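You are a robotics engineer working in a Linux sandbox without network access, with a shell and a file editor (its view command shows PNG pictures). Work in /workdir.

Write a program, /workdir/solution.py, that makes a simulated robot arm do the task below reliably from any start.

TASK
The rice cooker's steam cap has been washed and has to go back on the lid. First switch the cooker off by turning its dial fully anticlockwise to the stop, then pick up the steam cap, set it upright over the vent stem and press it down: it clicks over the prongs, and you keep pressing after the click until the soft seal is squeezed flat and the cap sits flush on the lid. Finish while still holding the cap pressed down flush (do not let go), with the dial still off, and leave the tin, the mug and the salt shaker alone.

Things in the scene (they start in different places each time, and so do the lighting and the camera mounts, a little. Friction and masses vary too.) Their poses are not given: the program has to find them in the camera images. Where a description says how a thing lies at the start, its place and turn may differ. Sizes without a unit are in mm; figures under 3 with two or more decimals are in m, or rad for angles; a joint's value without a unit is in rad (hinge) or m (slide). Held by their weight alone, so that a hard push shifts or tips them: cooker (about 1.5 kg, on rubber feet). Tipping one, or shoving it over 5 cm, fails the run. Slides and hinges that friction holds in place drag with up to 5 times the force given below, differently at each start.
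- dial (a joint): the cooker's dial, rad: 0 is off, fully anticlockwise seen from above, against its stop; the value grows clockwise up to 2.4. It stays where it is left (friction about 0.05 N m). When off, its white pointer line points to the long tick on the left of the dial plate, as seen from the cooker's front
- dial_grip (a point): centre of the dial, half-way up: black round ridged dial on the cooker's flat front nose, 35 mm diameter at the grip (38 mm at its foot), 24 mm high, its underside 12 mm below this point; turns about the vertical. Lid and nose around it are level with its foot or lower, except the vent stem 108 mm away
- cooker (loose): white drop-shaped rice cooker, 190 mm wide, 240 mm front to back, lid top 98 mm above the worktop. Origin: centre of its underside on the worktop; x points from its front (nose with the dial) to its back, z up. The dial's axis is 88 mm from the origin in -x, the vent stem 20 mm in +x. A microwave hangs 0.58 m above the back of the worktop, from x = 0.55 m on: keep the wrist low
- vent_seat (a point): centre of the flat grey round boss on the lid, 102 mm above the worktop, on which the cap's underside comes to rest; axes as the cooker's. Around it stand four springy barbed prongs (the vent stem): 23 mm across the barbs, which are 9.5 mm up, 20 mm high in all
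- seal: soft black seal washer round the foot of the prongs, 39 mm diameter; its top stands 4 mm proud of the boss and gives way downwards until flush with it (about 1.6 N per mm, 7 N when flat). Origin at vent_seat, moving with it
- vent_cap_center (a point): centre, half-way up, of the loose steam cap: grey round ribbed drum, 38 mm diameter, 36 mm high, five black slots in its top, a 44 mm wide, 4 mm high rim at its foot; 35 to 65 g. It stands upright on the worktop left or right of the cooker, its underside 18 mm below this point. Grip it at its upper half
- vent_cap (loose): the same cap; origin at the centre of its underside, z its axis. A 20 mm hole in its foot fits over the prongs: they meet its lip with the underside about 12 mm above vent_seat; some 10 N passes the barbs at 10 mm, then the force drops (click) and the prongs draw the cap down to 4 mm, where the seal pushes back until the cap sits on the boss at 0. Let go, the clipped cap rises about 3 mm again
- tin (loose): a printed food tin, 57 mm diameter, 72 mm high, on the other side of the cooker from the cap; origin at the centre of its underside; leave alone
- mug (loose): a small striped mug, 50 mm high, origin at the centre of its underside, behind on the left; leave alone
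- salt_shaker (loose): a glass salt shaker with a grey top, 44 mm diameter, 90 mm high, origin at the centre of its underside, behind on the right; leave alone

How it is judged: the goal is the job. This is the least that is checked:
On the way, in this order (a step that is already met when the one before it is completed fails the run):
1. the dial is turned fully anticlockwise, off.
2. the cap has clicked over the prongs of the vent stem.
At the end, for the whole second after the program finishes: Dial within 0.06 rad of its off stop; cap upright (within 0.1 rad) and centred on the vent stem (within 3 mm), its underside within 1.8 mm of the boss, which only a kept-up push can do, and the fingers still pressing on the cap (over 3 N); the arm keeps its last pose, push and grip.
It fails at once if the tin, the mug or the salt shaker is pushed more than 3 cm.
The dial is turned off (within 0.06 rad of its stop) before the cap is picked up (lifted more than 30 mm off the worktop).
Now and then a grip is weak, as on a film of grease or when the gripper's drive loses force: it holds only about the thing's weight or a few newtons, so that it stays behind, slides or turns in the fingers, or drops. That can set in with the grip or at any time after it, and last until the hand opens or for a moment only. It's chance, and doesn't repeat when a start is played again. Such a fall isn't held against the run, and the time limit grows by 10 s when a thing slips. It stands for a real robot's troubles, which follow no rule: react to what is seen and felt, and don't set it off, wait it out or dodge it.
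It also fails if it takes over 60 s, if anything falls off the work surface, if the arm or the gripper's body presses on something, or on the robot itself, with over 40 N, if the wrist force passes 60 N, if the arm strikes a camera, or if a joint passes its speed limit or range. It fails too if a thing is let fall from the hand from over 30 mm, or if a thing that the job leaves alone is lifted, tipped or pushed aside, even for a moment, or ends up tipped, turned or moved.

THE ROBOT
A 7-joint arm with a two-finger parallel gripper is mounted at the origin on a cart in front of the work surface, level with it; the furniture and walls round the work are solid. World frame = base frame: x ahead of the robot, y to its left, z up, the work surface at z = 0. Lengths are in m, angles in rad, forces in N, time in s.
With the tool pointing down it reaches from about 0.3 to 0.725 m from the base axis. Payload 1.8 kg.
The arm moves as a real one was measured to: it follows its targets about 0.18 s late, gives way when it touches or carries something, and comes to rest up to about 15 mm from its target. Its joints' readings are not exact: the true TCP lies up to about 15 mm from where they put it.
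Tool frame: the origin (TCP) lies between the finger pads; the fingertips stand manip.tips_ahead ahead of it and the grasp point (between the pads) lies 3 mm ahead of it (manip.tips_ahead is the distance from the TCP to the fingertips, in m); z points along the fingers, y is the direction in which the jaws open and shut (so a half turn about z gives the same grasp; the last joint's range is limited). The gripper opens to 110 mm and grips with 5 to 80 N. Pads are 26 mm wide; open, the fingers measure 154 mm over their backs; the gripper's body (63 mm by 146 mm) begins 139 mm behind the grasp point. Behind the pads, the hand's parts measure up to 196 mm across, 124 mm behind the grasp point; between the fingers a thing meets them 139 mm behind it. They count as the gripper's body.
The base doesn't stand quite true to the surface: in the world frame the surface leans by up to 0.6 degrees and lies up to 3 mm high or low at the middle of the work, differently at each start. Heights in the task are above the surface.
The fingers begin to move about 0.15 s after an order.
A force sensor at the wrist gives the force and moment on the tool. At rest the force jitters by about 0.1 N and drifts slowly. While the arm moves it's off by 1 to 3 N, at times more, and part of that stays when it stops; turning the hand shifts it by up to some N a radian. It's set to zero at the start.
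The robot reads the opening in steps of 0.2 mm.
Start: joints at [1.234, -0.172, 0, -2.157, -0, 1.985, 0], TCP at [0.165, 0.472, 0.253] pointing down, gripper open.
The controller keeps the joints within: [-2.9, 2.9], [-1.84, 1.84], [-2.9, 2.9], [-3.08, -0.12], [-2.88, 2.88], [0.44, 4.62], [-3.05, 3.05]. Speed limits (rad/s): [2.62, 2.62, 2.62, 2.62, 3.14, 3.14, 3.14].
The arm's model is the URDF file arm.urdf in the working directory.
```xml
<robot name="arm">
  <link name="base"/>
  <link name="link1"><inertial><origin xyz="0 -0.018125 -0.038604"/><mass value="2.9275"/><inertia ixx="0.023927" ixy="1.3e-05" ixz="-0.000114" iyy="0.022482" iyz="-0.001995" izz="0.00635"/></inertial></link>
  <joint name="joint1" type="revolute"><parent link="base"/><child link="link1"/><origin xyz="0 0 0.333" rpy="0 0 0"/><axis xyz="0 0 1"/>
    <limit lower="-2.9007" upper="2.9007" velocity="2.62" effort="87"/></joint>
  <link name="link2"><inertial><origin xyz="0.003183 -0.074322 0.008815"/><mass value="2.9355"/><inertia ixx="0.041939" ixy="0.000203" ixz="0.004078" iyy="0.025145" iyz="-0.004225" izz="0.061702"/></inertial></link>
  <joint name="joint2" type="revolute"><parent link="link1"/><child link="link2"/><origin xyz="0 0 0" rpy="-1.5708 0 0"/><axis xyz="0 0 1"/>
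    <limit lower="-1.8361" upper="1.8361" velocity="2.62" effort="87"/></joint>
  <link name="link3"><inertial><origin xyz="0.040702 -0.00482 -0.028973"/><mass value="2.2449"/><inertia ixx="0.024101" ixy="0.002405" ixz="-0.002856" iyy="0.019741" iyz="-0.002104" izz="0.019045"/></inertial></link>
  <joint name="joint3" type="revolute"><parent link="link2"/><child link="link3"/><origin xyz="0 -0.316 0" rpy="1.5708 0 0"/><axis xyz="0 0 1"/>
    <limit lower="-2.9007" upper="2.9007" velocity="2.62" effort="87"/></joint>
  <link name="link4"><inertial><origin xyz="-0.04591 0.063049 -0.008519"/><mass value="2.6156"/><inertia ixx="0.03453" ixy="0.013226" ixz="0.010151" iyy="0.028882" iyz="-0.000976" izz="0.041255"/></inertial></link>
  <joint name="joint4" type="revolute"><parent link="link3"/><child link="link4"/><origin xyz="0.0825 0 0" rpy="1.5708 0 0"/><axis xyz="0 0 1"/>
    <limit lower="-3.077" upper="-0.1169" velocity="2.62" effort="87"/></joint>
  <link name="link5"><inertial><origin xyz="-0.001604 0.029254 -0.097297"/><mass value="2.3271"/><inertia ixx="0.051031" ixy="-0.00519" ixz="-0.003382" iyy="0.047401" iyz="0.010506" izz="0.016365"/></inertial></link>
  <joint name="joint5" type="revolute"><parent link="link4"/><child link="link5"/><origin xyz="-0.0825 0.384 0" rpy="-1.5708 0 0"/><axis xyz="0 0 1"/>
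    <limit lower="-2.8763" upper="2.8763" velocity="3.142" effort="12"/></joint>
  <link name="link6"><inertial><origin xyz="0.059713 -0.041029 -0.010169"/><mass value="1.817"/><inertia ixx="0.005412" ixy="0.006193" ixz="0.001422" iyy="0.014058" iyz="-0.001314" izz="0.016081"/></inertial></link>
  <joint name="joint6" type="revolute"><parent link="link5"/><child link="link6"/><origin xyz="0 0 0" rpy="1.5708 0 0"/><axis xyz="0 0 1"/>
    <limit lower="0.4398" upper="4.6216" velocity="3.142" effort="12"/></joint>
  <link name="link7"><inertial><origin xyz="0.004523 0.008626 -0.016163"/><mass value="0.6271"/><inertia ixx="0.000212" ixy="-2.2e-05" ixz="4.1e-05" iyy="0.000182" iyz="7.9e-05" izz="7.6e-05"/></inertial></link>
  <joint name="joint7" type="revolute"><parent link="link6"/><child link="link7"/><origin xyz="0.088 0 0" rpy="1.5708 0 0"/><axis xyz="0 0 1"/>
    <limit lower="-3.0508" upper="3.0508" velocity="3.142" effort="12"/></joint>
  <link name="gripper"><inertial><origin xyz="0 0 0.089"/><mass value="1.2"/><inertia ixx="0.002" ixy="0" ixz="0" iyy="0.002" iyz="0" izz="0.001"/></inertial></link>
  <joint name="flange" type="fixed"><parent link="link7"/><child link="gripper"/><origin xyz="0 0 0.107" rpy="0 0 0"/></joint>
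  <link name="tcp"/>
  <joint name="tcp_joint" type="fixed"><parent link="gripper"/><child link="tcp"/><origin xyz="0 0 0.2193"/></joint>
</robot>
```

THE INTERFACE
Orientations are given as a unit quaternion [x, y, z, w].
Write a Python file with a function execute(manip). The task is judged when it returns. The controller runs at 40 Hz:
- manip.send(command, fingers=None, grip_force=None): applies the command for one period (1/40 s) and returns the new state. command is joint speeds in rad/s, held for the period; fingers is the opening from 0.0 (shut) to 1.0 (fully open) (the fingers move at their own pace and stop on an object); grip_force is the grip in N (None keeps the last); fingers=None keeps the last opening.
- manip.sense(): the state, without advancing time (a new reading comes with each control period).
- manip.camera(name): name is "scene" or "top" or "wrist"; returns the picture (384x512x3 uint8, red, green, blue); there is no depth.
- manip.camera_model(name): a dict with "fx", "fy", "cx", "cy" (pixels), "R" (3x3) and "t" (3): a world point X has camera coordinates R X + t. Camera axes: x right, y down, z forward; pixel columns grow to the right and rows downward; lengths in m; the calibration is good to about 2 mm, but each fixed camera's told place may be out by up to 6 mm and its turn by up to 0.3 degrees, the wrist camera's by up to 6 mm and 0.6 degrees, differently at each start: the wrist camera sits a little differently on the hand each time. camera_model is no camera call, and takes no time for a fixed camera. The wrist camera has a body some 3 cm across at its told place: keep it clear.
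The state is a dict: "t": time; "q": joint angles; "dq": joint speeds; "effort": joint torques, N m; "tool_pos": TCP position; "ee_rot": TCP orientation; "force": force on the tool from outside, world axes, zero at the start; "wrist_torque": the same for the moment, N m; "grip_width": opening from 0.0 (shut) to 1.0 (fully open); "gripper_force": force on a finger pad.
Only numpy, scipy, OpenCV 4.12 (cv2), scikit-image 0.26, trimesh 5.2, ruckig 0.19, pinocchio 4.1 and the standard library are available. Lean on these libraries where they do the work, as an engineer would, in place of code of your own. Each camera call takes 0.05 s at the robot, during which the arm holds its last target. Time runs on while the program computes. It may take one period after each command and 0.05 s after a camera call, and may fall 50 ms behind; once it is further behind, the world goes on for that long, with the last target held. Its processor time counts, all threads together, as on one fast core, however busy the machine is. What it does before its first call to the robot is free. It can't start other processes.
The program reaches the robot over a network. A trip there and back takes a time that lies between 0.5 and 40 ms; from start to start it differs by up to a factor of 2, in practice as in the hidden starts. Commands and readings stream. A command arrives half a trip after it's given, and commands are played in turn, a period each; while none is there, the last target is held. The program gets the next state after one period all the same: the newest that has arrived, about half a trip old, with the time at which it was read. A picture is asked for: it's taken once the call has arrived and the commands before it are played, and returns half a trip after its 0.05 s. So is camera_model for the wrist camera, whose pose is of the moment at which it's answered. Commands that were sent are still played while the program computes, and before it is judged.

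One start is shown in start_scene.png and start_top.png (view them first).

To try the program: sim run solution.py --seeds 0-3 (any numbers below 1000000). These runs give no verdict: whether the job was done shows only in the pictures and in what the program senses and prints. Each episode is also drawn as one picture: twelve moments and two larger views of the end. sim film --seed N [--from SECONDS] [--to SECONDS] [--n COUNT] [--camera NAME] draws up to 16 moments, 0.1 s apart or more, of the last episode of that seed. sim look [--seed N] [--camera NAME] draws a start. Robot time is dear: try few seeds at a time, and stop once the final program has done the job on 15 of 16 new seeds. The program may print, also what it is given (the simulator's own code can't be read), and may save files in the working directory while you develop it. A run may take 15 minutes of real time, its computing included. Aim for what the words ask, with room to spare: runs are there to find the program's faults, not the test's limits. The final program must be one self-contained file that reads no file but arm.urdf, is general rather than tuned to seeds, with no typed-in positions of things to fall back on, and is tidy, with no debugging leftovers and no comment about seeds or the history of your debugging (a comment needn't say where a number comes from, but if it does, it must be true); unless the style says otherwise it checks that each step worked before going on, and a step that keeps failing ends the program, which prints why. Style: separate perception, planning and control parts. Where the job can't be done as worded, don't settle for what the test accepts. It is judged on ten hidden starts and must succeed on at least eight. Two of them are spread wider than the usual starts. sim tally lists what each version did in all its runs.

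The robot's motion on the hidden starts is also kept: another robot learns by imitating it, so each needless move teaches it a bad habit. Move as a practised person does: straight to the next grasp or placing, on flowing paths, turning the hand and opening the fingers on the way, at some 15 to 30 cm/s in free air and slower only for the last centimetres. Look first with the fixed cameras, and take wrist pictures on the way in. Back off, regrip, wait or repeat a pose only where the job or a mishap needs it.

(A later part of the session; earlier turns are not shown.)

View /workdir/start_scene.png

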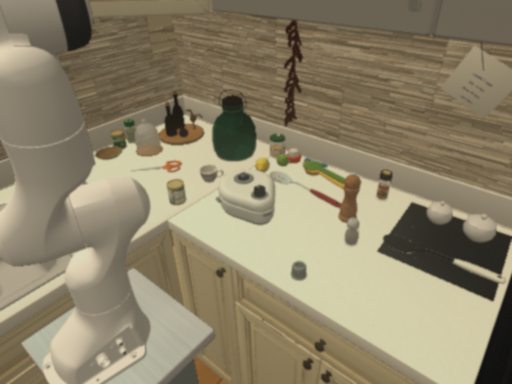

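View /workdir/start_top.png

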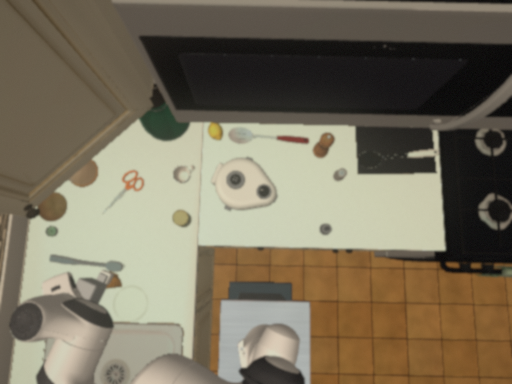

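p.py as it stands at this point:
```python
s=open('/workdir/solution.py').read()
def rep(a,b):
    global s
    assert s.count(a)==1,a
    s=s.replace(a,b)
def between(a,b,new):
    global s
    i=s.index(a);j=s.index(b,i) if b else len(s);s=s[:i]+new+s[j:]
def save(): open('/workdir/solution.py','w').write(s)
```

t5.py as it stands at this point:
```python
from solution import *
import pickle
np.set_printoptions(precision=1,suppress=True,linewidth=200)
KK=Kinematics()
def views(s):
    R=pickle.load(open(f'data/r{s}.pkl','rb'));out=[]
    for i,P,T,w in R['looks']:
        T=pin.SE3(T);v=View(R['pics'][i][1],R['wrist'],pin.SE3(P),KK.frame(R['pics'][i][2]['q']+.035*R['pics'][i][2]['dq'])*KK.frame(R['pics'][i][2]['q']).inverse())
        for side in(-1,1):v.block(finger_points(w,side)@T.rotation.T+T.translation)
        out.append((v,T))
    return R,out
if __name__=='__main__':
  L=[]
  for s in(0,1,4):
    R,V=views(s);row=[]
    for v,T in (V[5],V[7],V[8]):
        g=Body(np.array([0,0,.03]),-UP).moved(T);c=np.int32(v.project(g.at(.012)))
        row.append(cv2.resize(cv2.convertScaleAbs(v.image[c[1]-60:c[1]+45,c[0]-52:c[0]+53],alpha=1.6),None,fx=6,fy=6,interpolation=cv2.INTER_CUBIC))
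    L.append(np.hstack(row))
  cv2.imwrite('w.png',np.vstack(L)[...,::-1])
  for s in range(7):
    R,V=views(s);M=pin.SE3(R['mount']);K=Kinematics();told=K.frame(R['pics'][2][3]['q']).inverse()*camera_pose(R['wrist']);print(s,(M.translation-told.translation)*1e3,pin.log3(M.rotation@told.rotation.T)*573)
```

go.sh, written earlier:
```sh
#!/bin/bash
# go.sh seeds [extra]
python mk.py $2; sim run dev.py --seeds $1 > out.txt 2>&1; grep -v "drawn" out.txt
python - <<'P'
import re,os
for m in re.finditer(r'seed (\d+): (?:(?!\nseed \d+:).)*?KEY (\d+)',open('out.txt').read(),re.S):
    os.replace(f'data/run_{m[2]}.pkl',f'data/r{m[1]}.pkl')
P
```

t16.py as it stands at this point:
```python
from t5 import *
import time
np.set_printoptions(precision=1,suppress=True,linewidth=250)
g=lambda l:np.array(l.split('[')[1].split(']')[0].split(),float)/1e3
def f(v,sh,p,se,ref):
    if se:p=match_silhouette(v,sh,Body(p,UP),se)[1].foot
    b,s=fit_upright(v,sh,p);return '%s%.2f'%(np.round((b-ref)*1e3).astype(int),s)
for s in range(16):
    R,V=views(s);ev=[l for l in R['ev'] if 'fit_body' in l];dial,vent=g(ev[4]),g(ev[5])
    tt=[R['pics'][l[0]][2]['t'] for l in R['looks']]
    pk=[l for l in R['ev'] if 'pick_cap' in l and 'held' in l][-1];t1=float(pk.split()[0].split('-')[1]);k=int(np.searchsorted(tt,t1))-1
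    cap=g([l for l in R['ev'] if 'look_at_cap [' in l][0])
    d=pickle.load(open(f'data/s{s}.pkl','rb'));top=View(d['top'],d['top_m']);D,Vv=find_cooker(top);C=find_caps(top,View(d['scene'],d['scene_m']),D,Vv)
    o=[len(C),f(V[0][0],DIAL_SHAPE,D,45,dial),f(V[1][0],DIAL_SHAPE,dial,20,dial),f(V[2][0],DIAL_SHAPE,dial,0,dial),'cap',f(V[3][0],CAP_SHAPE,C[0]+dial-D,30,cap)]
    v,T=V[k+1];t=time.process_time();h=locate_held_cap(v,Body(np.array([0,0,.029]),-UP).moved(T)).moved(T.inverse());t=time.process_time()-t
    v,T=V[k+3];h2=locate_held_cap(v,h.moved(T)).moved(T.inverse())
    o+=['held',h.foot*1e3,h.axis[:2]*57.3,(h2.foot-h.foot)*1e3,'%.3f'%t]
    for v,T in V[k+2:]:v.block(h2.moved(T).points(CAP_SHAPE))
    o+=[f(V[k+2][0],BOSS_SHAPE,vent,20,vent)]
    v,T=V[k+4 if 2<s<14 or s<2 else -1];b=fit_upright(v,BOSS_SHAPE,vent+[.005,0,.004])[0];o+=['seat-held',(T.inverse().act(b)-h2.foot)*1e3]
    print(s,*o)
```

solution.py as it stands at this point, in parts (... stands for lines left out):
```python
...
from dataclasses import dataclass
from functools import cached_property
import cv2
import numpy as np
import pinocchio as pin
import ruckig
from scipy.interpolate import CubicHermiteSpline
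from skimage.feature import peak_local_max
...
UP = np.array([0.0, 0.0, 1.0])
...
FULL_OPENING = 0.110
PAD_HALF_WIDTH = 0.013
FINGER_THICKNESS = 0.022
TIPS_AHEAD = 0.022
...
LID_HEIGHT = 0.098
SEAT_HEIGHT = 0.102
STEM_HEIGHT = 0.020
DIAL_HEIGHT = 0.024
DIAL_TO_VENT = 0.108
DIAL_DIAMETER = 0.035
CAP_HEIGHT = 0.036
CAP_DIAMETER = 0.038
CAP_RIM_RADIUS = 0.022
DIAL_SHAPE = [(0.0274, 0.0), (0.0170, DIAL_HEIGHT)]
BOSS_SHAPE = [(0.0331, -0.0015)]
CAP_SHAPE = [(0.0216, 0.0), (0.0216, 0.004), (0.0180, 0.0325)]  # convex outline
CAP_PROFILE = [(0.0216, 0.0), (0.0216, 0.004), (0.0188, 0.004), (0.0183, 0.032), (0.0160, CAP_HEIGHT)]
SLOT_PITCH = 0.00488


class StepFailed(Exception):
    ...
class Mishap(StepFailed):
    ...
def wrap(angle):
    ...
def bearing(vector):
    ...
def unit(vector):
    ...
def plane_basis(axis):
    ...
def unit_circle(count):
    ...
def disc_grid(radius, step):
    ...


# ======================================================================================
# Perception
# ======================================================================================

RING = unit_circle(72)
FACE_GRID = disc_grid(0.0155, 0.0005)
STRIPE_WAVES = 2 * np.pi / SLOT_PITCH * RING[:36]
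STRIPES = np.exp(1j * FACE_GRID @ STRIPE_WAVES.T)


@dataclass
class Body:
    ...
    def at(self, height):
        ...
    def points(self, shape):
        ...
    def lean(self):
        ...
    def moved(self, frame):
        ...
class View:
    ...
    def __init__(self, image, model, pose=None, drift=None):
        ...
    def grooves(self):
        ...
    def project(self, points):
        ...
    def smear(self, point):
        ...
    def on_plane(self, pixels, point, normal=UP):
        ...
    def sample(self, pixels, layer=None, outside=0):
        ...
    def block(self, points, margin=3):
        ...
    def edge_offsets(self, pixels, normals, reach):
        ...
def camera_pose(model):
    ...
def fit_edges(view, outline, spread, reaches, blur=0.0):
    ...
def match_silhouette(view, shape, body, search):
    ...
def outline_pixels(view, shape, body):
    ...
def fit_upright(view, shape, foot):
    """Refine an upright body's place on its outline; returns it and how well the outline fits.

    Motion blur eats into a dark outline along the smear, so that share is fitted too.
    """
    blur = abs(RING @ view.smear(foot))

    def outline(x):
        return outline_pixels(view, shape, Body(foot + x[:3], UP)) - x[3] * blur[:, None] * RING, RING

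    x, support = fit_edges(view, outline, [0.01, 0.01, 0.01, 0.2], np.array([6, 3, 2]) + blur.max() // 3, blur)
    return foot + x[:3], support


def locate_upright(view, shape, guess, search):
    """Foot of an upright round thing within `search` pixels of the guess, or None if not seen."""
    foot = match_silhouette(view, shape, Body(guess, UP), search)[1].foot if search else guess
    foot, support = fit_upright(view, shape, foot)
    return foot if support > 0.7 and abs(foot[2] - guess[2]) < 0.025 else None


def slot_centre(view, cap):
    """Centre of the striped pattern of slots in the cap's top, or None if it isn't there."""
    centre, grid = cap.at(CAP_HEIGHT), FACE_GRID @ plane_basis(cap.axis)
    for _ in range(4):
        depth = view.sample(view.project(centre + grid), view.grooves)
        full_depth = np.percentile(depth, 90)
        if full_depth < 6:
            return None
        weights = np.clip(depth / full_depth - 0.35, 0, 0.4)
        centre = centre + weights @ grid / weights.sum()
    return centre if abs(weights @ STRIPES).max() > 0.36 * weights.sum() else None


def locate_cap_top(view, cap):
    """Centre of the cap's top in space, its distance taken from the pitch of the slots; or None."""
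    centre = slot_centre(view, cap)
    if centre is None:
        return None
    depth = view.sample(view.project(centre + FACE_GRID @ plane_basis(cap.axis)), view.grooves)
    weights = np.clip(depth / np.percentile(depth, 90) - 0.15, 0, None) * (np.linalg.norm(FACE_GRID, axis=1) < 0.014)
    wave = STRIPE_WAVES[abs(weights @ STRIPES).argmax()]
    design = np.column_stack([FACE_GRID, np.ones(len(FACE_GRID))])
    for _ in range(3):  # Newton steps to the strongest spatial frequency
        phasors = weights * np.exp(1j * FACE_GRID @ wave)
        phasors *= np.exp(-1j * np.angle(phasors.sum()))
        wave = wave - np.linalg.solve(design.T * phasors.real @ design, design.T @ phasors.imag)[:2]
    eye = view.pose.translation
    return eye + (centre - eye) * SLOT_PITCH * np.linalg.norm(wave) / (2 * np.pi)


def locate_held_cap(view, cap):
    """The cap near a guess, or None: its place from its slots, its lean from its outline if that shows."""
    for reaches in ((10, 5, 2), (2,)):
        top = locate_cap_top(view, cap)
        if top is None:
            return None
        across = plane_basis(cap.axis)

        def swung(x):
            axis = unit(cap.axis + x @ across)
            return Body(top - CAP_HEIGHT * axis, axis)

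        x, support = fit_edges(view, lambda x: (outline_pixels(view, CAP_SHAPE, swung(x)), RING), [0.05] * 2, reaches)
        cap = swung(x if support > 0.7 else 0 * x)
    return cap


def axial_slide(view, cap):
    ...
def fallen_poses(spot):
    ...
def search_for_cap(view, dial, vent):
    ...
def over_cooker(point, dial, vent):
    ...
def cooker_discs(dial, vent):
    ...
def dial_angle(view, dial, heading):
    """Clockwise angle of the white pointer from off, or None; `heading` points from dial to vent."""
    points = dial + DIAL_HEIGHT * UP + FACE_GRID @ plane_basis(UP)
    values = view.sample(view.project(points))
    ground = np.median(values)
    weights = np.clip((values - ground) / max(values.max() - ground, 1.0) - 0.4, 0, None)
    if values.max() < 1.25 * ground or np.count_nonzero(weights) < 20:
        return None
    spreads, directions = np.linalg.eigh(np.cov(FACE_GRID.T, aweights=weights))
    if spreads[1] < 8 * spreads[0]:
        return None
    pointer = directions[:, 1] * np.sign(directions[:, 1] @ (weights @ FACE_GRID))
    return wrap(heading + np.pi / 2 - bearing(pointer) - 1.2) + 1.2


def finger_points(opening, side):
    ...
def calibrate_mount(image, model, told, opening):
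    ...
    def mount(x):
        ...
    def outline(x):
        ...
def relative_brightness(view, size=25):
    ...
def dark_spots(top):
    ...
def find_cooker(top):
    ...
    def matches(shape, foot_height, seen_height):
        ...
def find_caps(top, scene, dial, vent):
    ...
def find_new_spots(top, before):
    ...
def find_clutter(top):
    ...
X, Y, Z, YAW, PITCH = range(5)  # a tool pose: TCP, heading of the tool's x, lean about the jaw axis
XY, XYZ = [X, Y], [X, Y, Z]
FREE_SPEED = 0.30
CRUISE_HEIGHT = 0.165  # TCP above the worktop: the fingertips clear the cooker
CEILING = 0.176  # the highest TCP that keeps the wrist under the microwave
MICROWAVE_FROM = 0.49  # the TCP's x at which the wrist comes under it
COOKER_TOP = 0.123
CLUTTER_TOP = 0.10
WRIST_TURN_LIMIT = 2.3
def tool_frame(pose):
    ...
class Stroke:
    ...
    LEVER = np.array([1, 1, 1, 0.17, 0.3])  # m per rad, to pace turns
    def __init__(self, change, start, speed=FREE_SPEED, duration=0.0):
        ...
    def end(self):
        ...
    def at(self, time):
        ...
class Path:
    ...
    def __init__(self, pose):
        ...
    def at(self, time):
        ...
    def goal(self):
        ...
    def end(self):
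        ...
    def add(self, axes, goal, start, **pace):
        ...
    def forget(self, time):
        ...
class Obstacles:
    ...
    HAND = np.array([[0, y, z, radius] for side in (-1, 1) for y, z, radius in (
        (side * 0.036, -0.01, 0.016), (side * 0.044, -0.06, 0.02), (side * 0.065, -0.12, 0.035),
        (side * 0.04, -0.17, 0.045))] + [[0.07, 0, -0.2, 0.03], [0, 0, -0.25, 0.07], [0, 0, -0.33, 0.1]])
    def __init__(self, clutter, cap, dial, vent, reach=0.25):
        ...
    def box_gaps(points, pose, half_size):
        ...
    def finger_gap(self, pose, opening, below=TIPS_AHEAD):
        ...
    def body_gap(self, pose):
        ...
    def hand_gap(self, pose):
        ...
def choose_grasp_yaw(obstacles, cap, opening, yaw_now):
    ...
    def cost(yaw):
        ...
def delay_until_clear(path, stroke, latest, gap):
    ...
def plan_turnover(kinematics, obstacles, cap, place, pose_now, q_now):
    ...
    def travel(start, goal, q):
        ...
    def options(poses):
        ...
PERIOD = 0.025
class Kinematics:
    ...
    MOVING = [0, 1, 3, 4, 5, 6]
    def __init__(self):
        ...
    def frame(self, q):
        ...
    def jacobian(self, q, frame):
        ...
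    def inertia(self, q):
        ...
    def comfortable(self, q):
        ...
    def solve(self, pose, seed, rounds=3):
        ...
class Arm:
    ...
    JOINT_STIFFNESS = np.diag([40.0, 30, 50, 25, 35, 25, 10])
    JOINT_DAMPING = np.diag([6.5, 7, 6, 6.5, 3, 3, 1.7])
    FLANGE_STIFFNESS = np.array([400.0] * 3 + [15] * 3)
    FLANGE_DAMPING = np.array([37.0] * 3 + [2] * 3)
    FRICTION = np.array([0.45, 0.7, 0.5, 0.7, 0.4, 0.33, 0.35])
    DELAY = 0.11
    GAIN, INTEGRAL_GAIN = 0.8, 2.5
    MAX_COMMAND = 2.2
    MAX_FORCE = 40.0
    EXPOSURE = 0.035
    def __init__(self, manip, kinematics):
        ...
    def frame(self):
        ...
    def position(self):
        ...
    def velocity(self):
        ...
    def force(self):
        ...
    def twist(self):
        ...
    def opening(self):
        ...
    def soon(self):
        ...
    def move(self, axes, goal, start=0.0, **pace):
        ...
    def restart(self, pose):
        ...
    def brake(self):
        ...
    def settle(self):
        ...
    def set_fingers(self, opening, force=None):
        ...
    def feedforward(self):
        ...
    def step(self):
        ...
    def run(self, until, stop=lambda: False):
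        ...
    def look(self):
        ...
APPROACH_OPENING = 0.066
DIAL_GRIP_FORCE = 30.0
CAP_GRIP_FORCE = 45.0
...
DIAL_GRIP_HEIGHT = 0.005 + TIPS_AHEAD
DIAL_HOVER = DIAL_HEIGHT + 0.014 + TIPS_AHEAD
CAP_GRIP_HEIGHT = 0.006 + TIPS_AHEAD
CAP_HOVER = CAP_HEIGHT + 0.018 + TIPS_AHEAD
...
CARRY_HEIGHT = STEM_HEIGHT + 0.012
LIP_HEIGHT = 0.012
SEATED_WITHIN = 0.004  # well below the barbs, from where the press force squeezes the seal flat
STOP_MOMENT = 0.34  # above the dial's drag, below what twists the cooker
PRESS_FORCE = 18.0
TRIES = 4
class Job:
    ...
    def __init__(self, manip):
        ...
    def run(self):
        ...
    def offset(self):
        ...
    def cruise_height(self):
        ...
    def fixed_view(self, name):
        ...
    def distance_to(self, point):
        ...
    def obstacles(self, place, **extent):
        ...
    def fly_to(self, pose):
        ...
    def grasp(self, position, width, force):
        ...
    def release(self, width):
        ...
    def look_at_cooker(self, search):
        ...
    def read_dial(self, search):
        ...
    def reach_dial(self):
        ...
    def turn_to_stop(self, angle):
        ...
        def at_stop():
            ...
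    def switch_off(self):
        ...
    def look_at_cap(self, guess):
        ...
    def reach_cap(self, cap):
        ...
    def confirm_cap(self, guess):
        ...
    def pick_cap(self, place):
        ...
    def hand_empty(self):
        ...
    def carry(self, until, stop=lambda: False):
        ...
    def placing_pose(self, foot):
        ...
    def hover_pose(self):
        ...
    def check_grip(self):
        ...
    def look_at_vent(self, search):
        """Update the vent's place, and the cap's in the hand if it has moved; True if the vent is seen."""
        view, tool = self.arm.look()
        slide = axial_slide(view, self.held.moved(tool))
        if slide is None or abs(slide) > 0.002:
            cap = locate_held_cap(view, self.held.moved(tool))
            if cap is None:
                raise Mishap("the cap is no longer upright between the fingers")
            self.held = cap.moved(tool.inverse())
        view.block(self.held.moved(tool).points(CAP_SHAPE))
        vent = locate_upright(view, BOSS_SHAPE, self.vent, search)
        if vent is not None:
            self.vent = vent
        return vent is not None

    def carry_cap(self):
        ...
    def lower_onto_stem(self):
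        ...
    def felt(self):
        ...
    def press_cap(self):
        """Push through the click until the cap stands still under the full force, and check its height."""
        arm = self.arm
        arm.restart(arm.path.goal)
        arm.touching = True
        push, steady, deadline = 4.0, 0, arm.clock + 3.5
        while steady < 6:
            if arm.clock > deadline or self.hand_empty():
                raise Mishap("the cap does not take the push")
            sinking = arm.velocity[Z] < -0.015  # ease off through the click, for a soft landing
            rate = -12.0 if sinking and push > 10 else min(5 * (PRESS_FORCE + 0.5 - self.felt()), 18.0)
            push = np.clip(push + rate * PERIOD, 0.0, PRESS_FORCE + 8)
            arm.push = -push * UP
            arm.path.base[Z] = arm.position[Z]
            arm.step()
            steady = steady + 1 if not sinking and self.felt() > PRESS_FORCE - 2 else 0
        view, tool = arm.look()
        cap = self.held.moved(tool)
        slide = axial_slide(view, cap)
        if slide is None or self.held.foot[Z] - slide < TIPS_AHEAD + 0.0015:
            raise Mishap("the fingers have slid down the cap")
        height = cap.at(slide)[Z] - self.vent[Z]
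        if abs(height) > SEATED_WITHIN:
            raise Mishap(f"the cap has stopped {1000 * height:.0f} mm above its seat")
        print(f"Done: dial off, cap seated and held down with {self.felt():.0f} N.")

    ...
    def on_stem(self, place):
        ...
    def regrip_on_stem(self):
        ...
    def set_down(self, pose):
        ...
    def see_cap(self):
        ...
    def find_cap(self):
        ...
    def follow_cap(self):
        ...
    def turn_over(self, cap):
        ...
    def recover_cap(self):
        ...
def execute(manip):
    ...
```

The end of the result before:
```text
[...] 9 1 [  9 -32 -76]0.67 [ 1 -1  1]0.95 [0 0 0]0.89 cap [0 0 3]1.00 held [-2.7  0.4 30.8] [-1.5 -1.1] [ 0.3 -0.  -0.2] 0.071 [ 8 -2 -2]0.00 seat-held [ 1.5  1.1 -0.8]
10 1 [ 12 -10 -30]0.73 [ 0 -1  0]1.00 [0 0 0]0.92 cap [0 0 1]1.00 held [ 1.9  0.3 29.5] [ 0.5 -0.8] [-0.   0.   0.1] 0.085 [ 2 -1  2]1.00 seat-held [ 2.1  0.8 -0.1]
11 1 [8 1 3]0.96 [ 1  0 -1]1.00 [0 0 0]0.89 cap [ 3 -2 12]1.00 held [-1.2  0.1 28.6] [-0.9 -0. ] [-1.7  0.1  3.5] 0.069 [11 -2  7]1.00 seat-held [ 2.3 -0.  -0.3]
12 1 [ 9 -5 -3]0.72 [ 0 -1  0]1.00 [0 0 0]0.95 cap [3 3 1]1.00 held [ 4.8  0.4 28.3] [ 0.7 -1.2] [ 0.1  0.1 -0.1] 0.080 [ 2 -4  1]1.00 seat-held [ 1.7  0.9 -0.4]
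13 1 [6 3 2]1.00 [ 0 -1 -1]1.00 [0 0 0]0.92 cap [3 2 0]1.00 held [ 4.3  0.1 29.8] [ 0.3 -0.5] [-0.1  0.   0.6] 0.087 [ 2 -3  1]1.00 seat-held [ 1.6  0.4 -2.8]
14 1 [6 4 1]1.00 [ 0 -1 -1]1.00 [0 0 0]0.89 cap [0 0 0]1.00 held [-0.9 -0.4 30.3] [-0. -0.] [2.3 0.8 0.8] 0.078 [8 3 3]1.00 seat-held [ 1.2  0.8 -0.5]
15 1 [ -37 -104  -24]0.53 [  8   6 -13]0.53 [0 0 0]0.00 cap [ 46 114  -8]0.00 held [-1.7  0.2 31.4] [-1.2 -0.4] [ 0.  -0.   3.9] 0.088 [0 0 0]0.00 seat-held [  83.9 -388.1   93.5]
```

```bash
cd /workdir; python - <<'E'
from p import *
rep('np.array([6, 3, 2]) + blur.max() // 3, blur','(6, 3, 2), blur')
rep('BOSS_SHAPE = [(0.0331, -0.0015)]','BOSS_SHAPE = [(0.03345, -0.004)]')
save()
E
cat > t17.py <<'E'
from t5 import *
import solution as S,cProfile,pstats
np.set_printoptions(precision=1,suppress=True,linewidth=250)
for s in (11,9,14):
  R,V=views(s)
  for k in (5,6,7,8):
    v,T=V[k];o=[]
    for tilt in(-2,-1,0,1):
        c=Body(np.array([-.001,0,.031]),unit(np.array([tilt/57.3,0,-1]))).moved(T);t=locate_cap_top(v,c);o.append(None if t is None else T.inverse().act(t)*1e3)
    print(s,k,*o)
R,V=views(11);v,T=V[5]
cProfile.run('locate_held_cap(v,Body(np.array([0,0,.029]),-UP).moved(T))','prof');pstats.Stats('prof').sort_stats('tottime').print_stats(6)
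E
python t17.py; OMP_NUM_THREADS=1 python t16.py
```

```text
11 5 [-2.8  0.3 -5.6] [-3.5  0.3 -4.1] [-4.1  0.4 -2.7] [-4.6  0.4 -1.4]
11 6 [-2.8  0.1 -5.5] [-3.5  0.2 -4.1] [-4.1  0.3 -2.6] [-4.7  0.4 -1.2]
11 7 [-2.8  0.1 -5.5] [-3.4  0.2 -4. ] [-4.   0.2 -2.6] [-4.6  0.3 -1.2]
11 8 [-2.5  0.  -6.1] [-3.2  0.1 -4.7] [-3.8  0.1 -3.3] [-4.4  0.2 -1.9]
9 5 [-3.4 -0.2 -5.4] [-3.5 -0.3 -5.4] [-3.7 -0.3 -5.4] [-3.8 -0.3 -5.4]
9 6 [-3.4 -0.2 -5.5] [-3.5 -0.3 -5.5] [-3.7 -0.3 -5.4] [-3.7 -0.3 -5.4]
9 7 [-3.2 -0.2 -5.6] [-3.3 -0.3 -5.5] [-3.4 -0.4 -5.5] [-3.5 -0.4 -5.5]
9 8 [-3.1 -0.3 -5.9] [-3.2 -0.4 -5.8] [-3.3 -0.4 -5.8] [-3.4 -0.5 -5.8]
14 5 [-2.4 -0.3 -0.5] [-2.4 -0.2 -0.5] [-2.4 -0.2 -0.5] [-2.4 -0.2 -0.6]
14 6 [-2.5  0.1 -1.6] [-2.5  0.1 -1.6] [-2.6  0.3 -1.6] [-2.6  0.4 -1.5]
14 7 None None None None
14 8 [-0.9 -0.4 -5.7] [-0.9 -0.4 -5.7] [-0.9 -0.4 -5.7] [-0.9 -0.4 -5.7]
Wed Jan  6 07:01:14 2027    prof

         6196 function calls in 0.030 seconds

   Ordered by: internal time
   List reduced from 153 to 6 due to restriction <6>

   ncalls  tottime  percall  cumtime  percall filename:lineno(function)
       22    0.003    0.000    0.003    0.000 /workdir/solution.py:131(project)
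        2    0.003    0.001    0.016    0.008 /workdir/solution.py:261(locate_cap_top)
        2    0.002    0.001    0.013    0.007 /workdir/solution.py:176(fit_edges)
        2    0.001    0.001    0.010    0.005 /workdir/solution.py:248(slot_centre)


0 1 [8 2 1]1.00 [ 0  0 -1]1.00 [0 0 0]0.92 cap [1 1 6]1.00 held [ 2.9  0.2 24.8] [-0.5 -0.4] [ 0.1  0.1 -0. ] 0.023 [ 2 -3  2]1.00 seat-held [ 0.9 -0.4  0.1]
1 1 [6 5 2]1.00 [ 0 -1  0]1.00 [0 0 0]0.89 cap [ 3 -1  6]1.00 held [ 1.6  0.4 25. ] [ 0.6 -1.3] [ 0.1  0.2 -0.4] 0.022 [2 1 2]1.00 seat-held [ 0.8 -0.   1.2]
2 1 [7 2 2]1.00 [ 0 -1 -1]1.00 [0 0 0]0.89 cap [1 2 8]1.00 held [ 1.2  0.1 26.2] [-0.7 -0.1] [ 0.1 -0.  -0.1] 0.023 [ 1 -1  0]1.00 seat-held [ 3.2  0.8 29.9]
3 1 [5 3 2]0.95 [ 0 -1  0]0.96 [0 0 0]0.95 cap [ 2  4 12]1.00 held [ 4.   0.3 25.5] [-0.1 -0.8] [ 0.4  0.1 -1.2] 0.022 [ 2 -1  2]1.00 seat-held [0.3 1.3 0.7]
4 1 [6 4 1]1.00 [ 0 -1  0]1.00 [0 0 0]1.00 cap [1 3 9]1.00 held [ 3.6  0.1 24.6] [ 0.5 -0.5] [0.  0.1 0.1] 0.017 [ 2 -2  2]1.00 seat-held [ 0.2  0.8 -0.1]
5 1 [6 3 3]0.98 [ 0 -1  1]0.95 [0 0 0]0.89 cap [ 1 -1  7]1.00 held [-1.5  0.1 28.6] [-1.4  0.1] [-0.1 -0.1  0.4] 0.018 [7 2 4]1.00 seat-held [ 0.5  0.4 -0.4]
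6 1 [6 3 1]0.99 [ 0 -1  0]1.00 [0 0 0]0.97 cap [1 0 6]1.00 held [-1.4  0.1 27.5] [-0.6 -0.1] [-0.1 -0.   0.2] 0.019 [8 1 6]1.00 seat-held [ 1.3  0.2 -1.3]
7 1 [7 4 2]1.00 [ 0 -1  0]0.99 [0 0 0]0.92 cap [1 1 6]0.98 held [ 1.8  0.1 25.9] [-0.2 -0.5] [-0.   0.1  0.1] 0.018 [ 2 -2  2]1.00 seat-held [ 1.1 -0.1 -0.1]
8 1 [6 3 1]0.99 [ 0 -1  1]0.99 [0 0 0]0.87 cap [ 2 -2 10]1.00 held [-0.9  0.3 28. ] [-0.9 -0.6] [-0.  -0.   0.2] 0.019 [9 0 5]1.00 seat-held [ 0.6  0.2 -0.1]
9 1 [7 3 3]0.97 [ 1 -1  1]0.96 [0 0 0]0.89 cap [0 0 3]1.00 held [-2.7  0.4 30.8] [-1.5 -1.1] [ 0.3 -0.  -0.2] 0.017 [0 0 0]0.00 seat-held [ 0.7  1.1 -1. ]
10 1 [6 3 2]1.00 [ 0 -1  0]1.00 [0 0 0]0.92 cap [0 0 1]1.00 held [ 1.9  0.3 29.5] [ 0.5 -0.8] [-0.   0.   0.1] 0.017 [ 2 -1  2]1.00 seat-held [ 1.4  0.7 -0.4]
11 1 [8 1 3]0.98 [ 1  0 -1]1.00 [0 0 0]0.89 cap [ 3 -2 12]1.00 held [-1.2  0.1 28.6] [-0.9 -0. ] [-1.7  0.1  3.5] 0.017 [10 -3  7]1.00 seat-held [ 1.6  0.  -0.8]
12 1 [7 1 1]1.00 [ 0 -1  0]1.00 [0 0 0]0.95 cap [3 3 1]1.00 held [ 4.8  0.4 28.3] [ 0.7 -1.2] [ 0.1  0.1 -0.1] 0.017 [ 2 -4  0]1.00 seat-held [ 1.   0.9 -0.4]
13 1 [6 3 2]1.00 [ 0 -1 -1]1.00 [0 0 0]0.92 cap [3 2 0]1.00 held [ 4.3  0.1 29.8] [ 0.3 -0.5] [-0.1  0.   0.6] 0.017 [ 1 -3  1]1.00 seat-held [ 0.9  0.5 -3.1]
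14 1 [6 4 1]1.00 [ 0 -1 -1]1.00 [0 0 0]0.89 cap [0 0 0]1.00 held [-0.9 -0.4 30.3] [-0. -0.] [2.3 0.8 0.8] 0.016 [8 2 3]1.00 seat-held [ 0.3  0.9 -0.7]
15 1 [-45 -92   3]0.52 [  8   6 -13]0.53 [0 0 0]0.00 cap [ 46 114  -8]0.00 held [-1.7  0.2 31.4] [-1.2 -0.4] [ 0.  -0.   3.9] 0.018 [0 0 0]0.00 seat-held [  83.9 -388.1   93.5]
```

```bash
cd /workdir; python - <<'E'
from p import *
rep('disc_grid(0.0155, 0.0005)','disc_grid(0.0155, 0.0006)')
rep('np.count_nonzero(weights) < 20','np.count_nonzero(weights) < 15')
rep('''def slot_centre(view, cap):''','''def stripe_strengths(weights):
    """How well weights on FACE_GRID match stripes of the slots' pitch, for each of STRIPE_WAVES."""
    return abs(np.einsum("i,ij", weights, STRIPES)) / weights.sum()


def slot_centre(view, cap):''')
rep('abs(weights @ STRIPES).max() > 0.36 * weights.sum()','stripe_strengths(weights).max() > 0.36')
rep('abs(weights @ STRIPES).argmax()','stripe_strengths(weights).argmax()')
rep('((10, 5, 2), (2,))','((10, 5), (4, 2), (2,))')
rep('''        slide = axial_slide(view, self.held.moved(tool))
        if slide is None or abs(slide) > 0.002:
            cap = locate_held_cap(view, self.held.moved(tool))
            if cap is None:
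                raise Mishap("the cap is no longer upright between the fingers")
            self.held = cap.moved(tool.inverse())
''','''        cap = self.held.moved(tool)
        top = locate_cap_top(view, cap)
        if top is None:
            raise Mishap("the cap is no longer upright between the fingers")
        if np.linalg.norm(top - cap.at(CAP_HEIGHT)) > 0.002:
            self.held = Body(top - CAP_HEIGHT * cap.axis, cap.axis).moved(tool.inverse())
''')
save()
E
python t16.py | cut -c1-200 | sed -n '1p;10,15p'
cat > x_drop.py <<'E'

# fault injection: the fingers let go once, at a share of the carry that depends on the start
_send=Proxy.send;F={}
def send(s,c,fingers=None,grip_force=None):
    j=CUR['job'];a=j.arm
    if j.held is not None and 'done' not in F:
        F.setdefault('d0',j.distance_to(j.vent));share=SHARES[int(abs(REC['top']['t'][0])*1e6)%len(SHARES)]
        if 't' not in F and j.distance_to(j.vent)<share*F['d0']: F['t']=a.clock;print('DROP at',share,a.position*1e3)
    if 't' in F and a.clock<F['t']+.2: fingers=.45
    elif 't' in F: F['done']=1
    return _send(s,c,fingers,grip_force)
Proxy.send=send
SHARES=[.75,.6,.45,.3]
E
./go.sh 16-19 x_drop.py
```

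```text
0 1 [8 2 1]1.00 [ 0  0 -1]1.00 [0 0 0]0.92 cap [1 1 6]1.00 held [ 2.9  0.2 24.9] [-0.6 -0.4] [ 0.2  0.1 -0.2] 0.103 [ 2 -3  2]1.00 seat-held [ 0.9 -0.4  0.1]
9 1 [7 3 3]0.97 [ 1 -1  1]0.96 [0 0 0]0.89 cap [0 0 3]1.00 held [-2.7  0.4 30.7] [-1.3 -0.9] [ 0.2 -0.1 -0.1] 0.103 [0 0 0]0.00 seat-held [ 0.8  1.1 -1. ]
10 1 [6 3 2]1.00 [ 0 -1  0]1.00 [0 0 0]0.92 cap [0 0 1]1.00 held [ 1.9  0.3 29.5] [ 0.5 -0.8] [-0.1  0.   0.1] 0.106 [ 2 -1  2]1.00 seat-held [ 1.4  0.8 -0.5]
11 1 [8 1 3]0.98 [ 1  0 -1]1.00 [0 0 0]0.89 cap [ 3 -2 12]1.00 held [-1.8  0.1 31.8] [-2.8  0.5] [ 1.1 -0.1 -2.5] 0.101 [10 -3  7]1.00 seat-held [-0.7  0.3  2. ]
12 1 [7 1 1]1.00 [ 0 -1  0]1.00 [0 0 0]0.95 cap [3 3 1]1.00 held [ 4.8  0.4 28.3] [ 0.7 -1.2] [ 0.1  0.1 -0.1] 0.100 [ 2 -4  0]1.00 seat-held [ 1.   0.9 -0.4]
13 1 [6 3 2]1.00 [ 0 -1 -1]1.00 [0 0 0]0.92 cap [3 2 0]1.00 held [ 4.2  0.1 30.4] [ 0.1 -0.5] [ 0.3  0.1 -0.3] 0.096 [ 1 -3  1]1.00 seat-held [ 0.6  0.4 -2.8]
14 1 [6 4 1]1.00 [ 0 -1 -1]1.00 [0 0 0]0.89 cap [0 0 0]1.00 held [-0.9 -0.4 30.3] [-0. -0.] [2.2 0.8 0.8] 0.104 [8 2 3]1.00 seat-held [ 0.3  0.9 -0.6]
seed 16: ran (17.6 s, 0.12 s of it while the program computed)
  peaks (forces smoothed over 0.04 s; joint_speed as a share of its limit): {'wrist_N': 2.16, 'joint_speed': 0.41}
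  printed:
    DROP at 0.45 [ 500.1 -187.6  164.7]
    Recovering: the cap has slipped out of the fingers.
    STOPPED the cap cannot be found
    KEY 45254 t 16.1 force [-0.4  0.6  0.1]
seed 17: ran (35.04 s, 0.13 s of it while the program computed)
  peaks (forces smoothed over 0.04 s; joint_speed as a share of its limit): {'wrist_N': 18.49, 'joint_speed': 0.6}
  printed:
    DROP at 0.75 [495.6 220.8 164.9]
    Recovering: the cap has slipped out of the fingers.
    Done: dial off, cap seated and held down with 18 N.
    DONE
    KEY 57452 t 33.5 force [-0.9  1.1 18.8]
seed 18: ran (28.57 s, 0.12 s of it while the program computed)
  peaks (forces smoothed over 0.04 s; joint_speed as a share of its limit): {'wrist_N': 14.76, 'joint_speed': 0.59}
  printed:
    DROP at 0.45 [511.9 200.1 165.6]
    Recovering: the cap is no longer upright between the fingers.
    Recovering: the cap is not standing where it was expected.
    STOPPED the cap has fallen over where the hand has no room to stand it up
    KEY 62014 t 27.1 force [ 0.1 -0.2 -0. ]
seed 19: ran (14.16 s)
  peaks (forces smoothed over 0.04 s; joint_speed as a share of its limit): {'wrist_N': 42.29, 'joint_speed': 0.32}
  printed:
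    DROP at 0.6 [460.7 293.4 163.5]
    Recovering: the cap is no longer upright between the fingers.
    Recovering: the fingers did not shut on the cap.
    STOPPED the hand has run into something
    KEY 53393 t 12.7 force [ 1.6 10.8 17.7]
4 run
```

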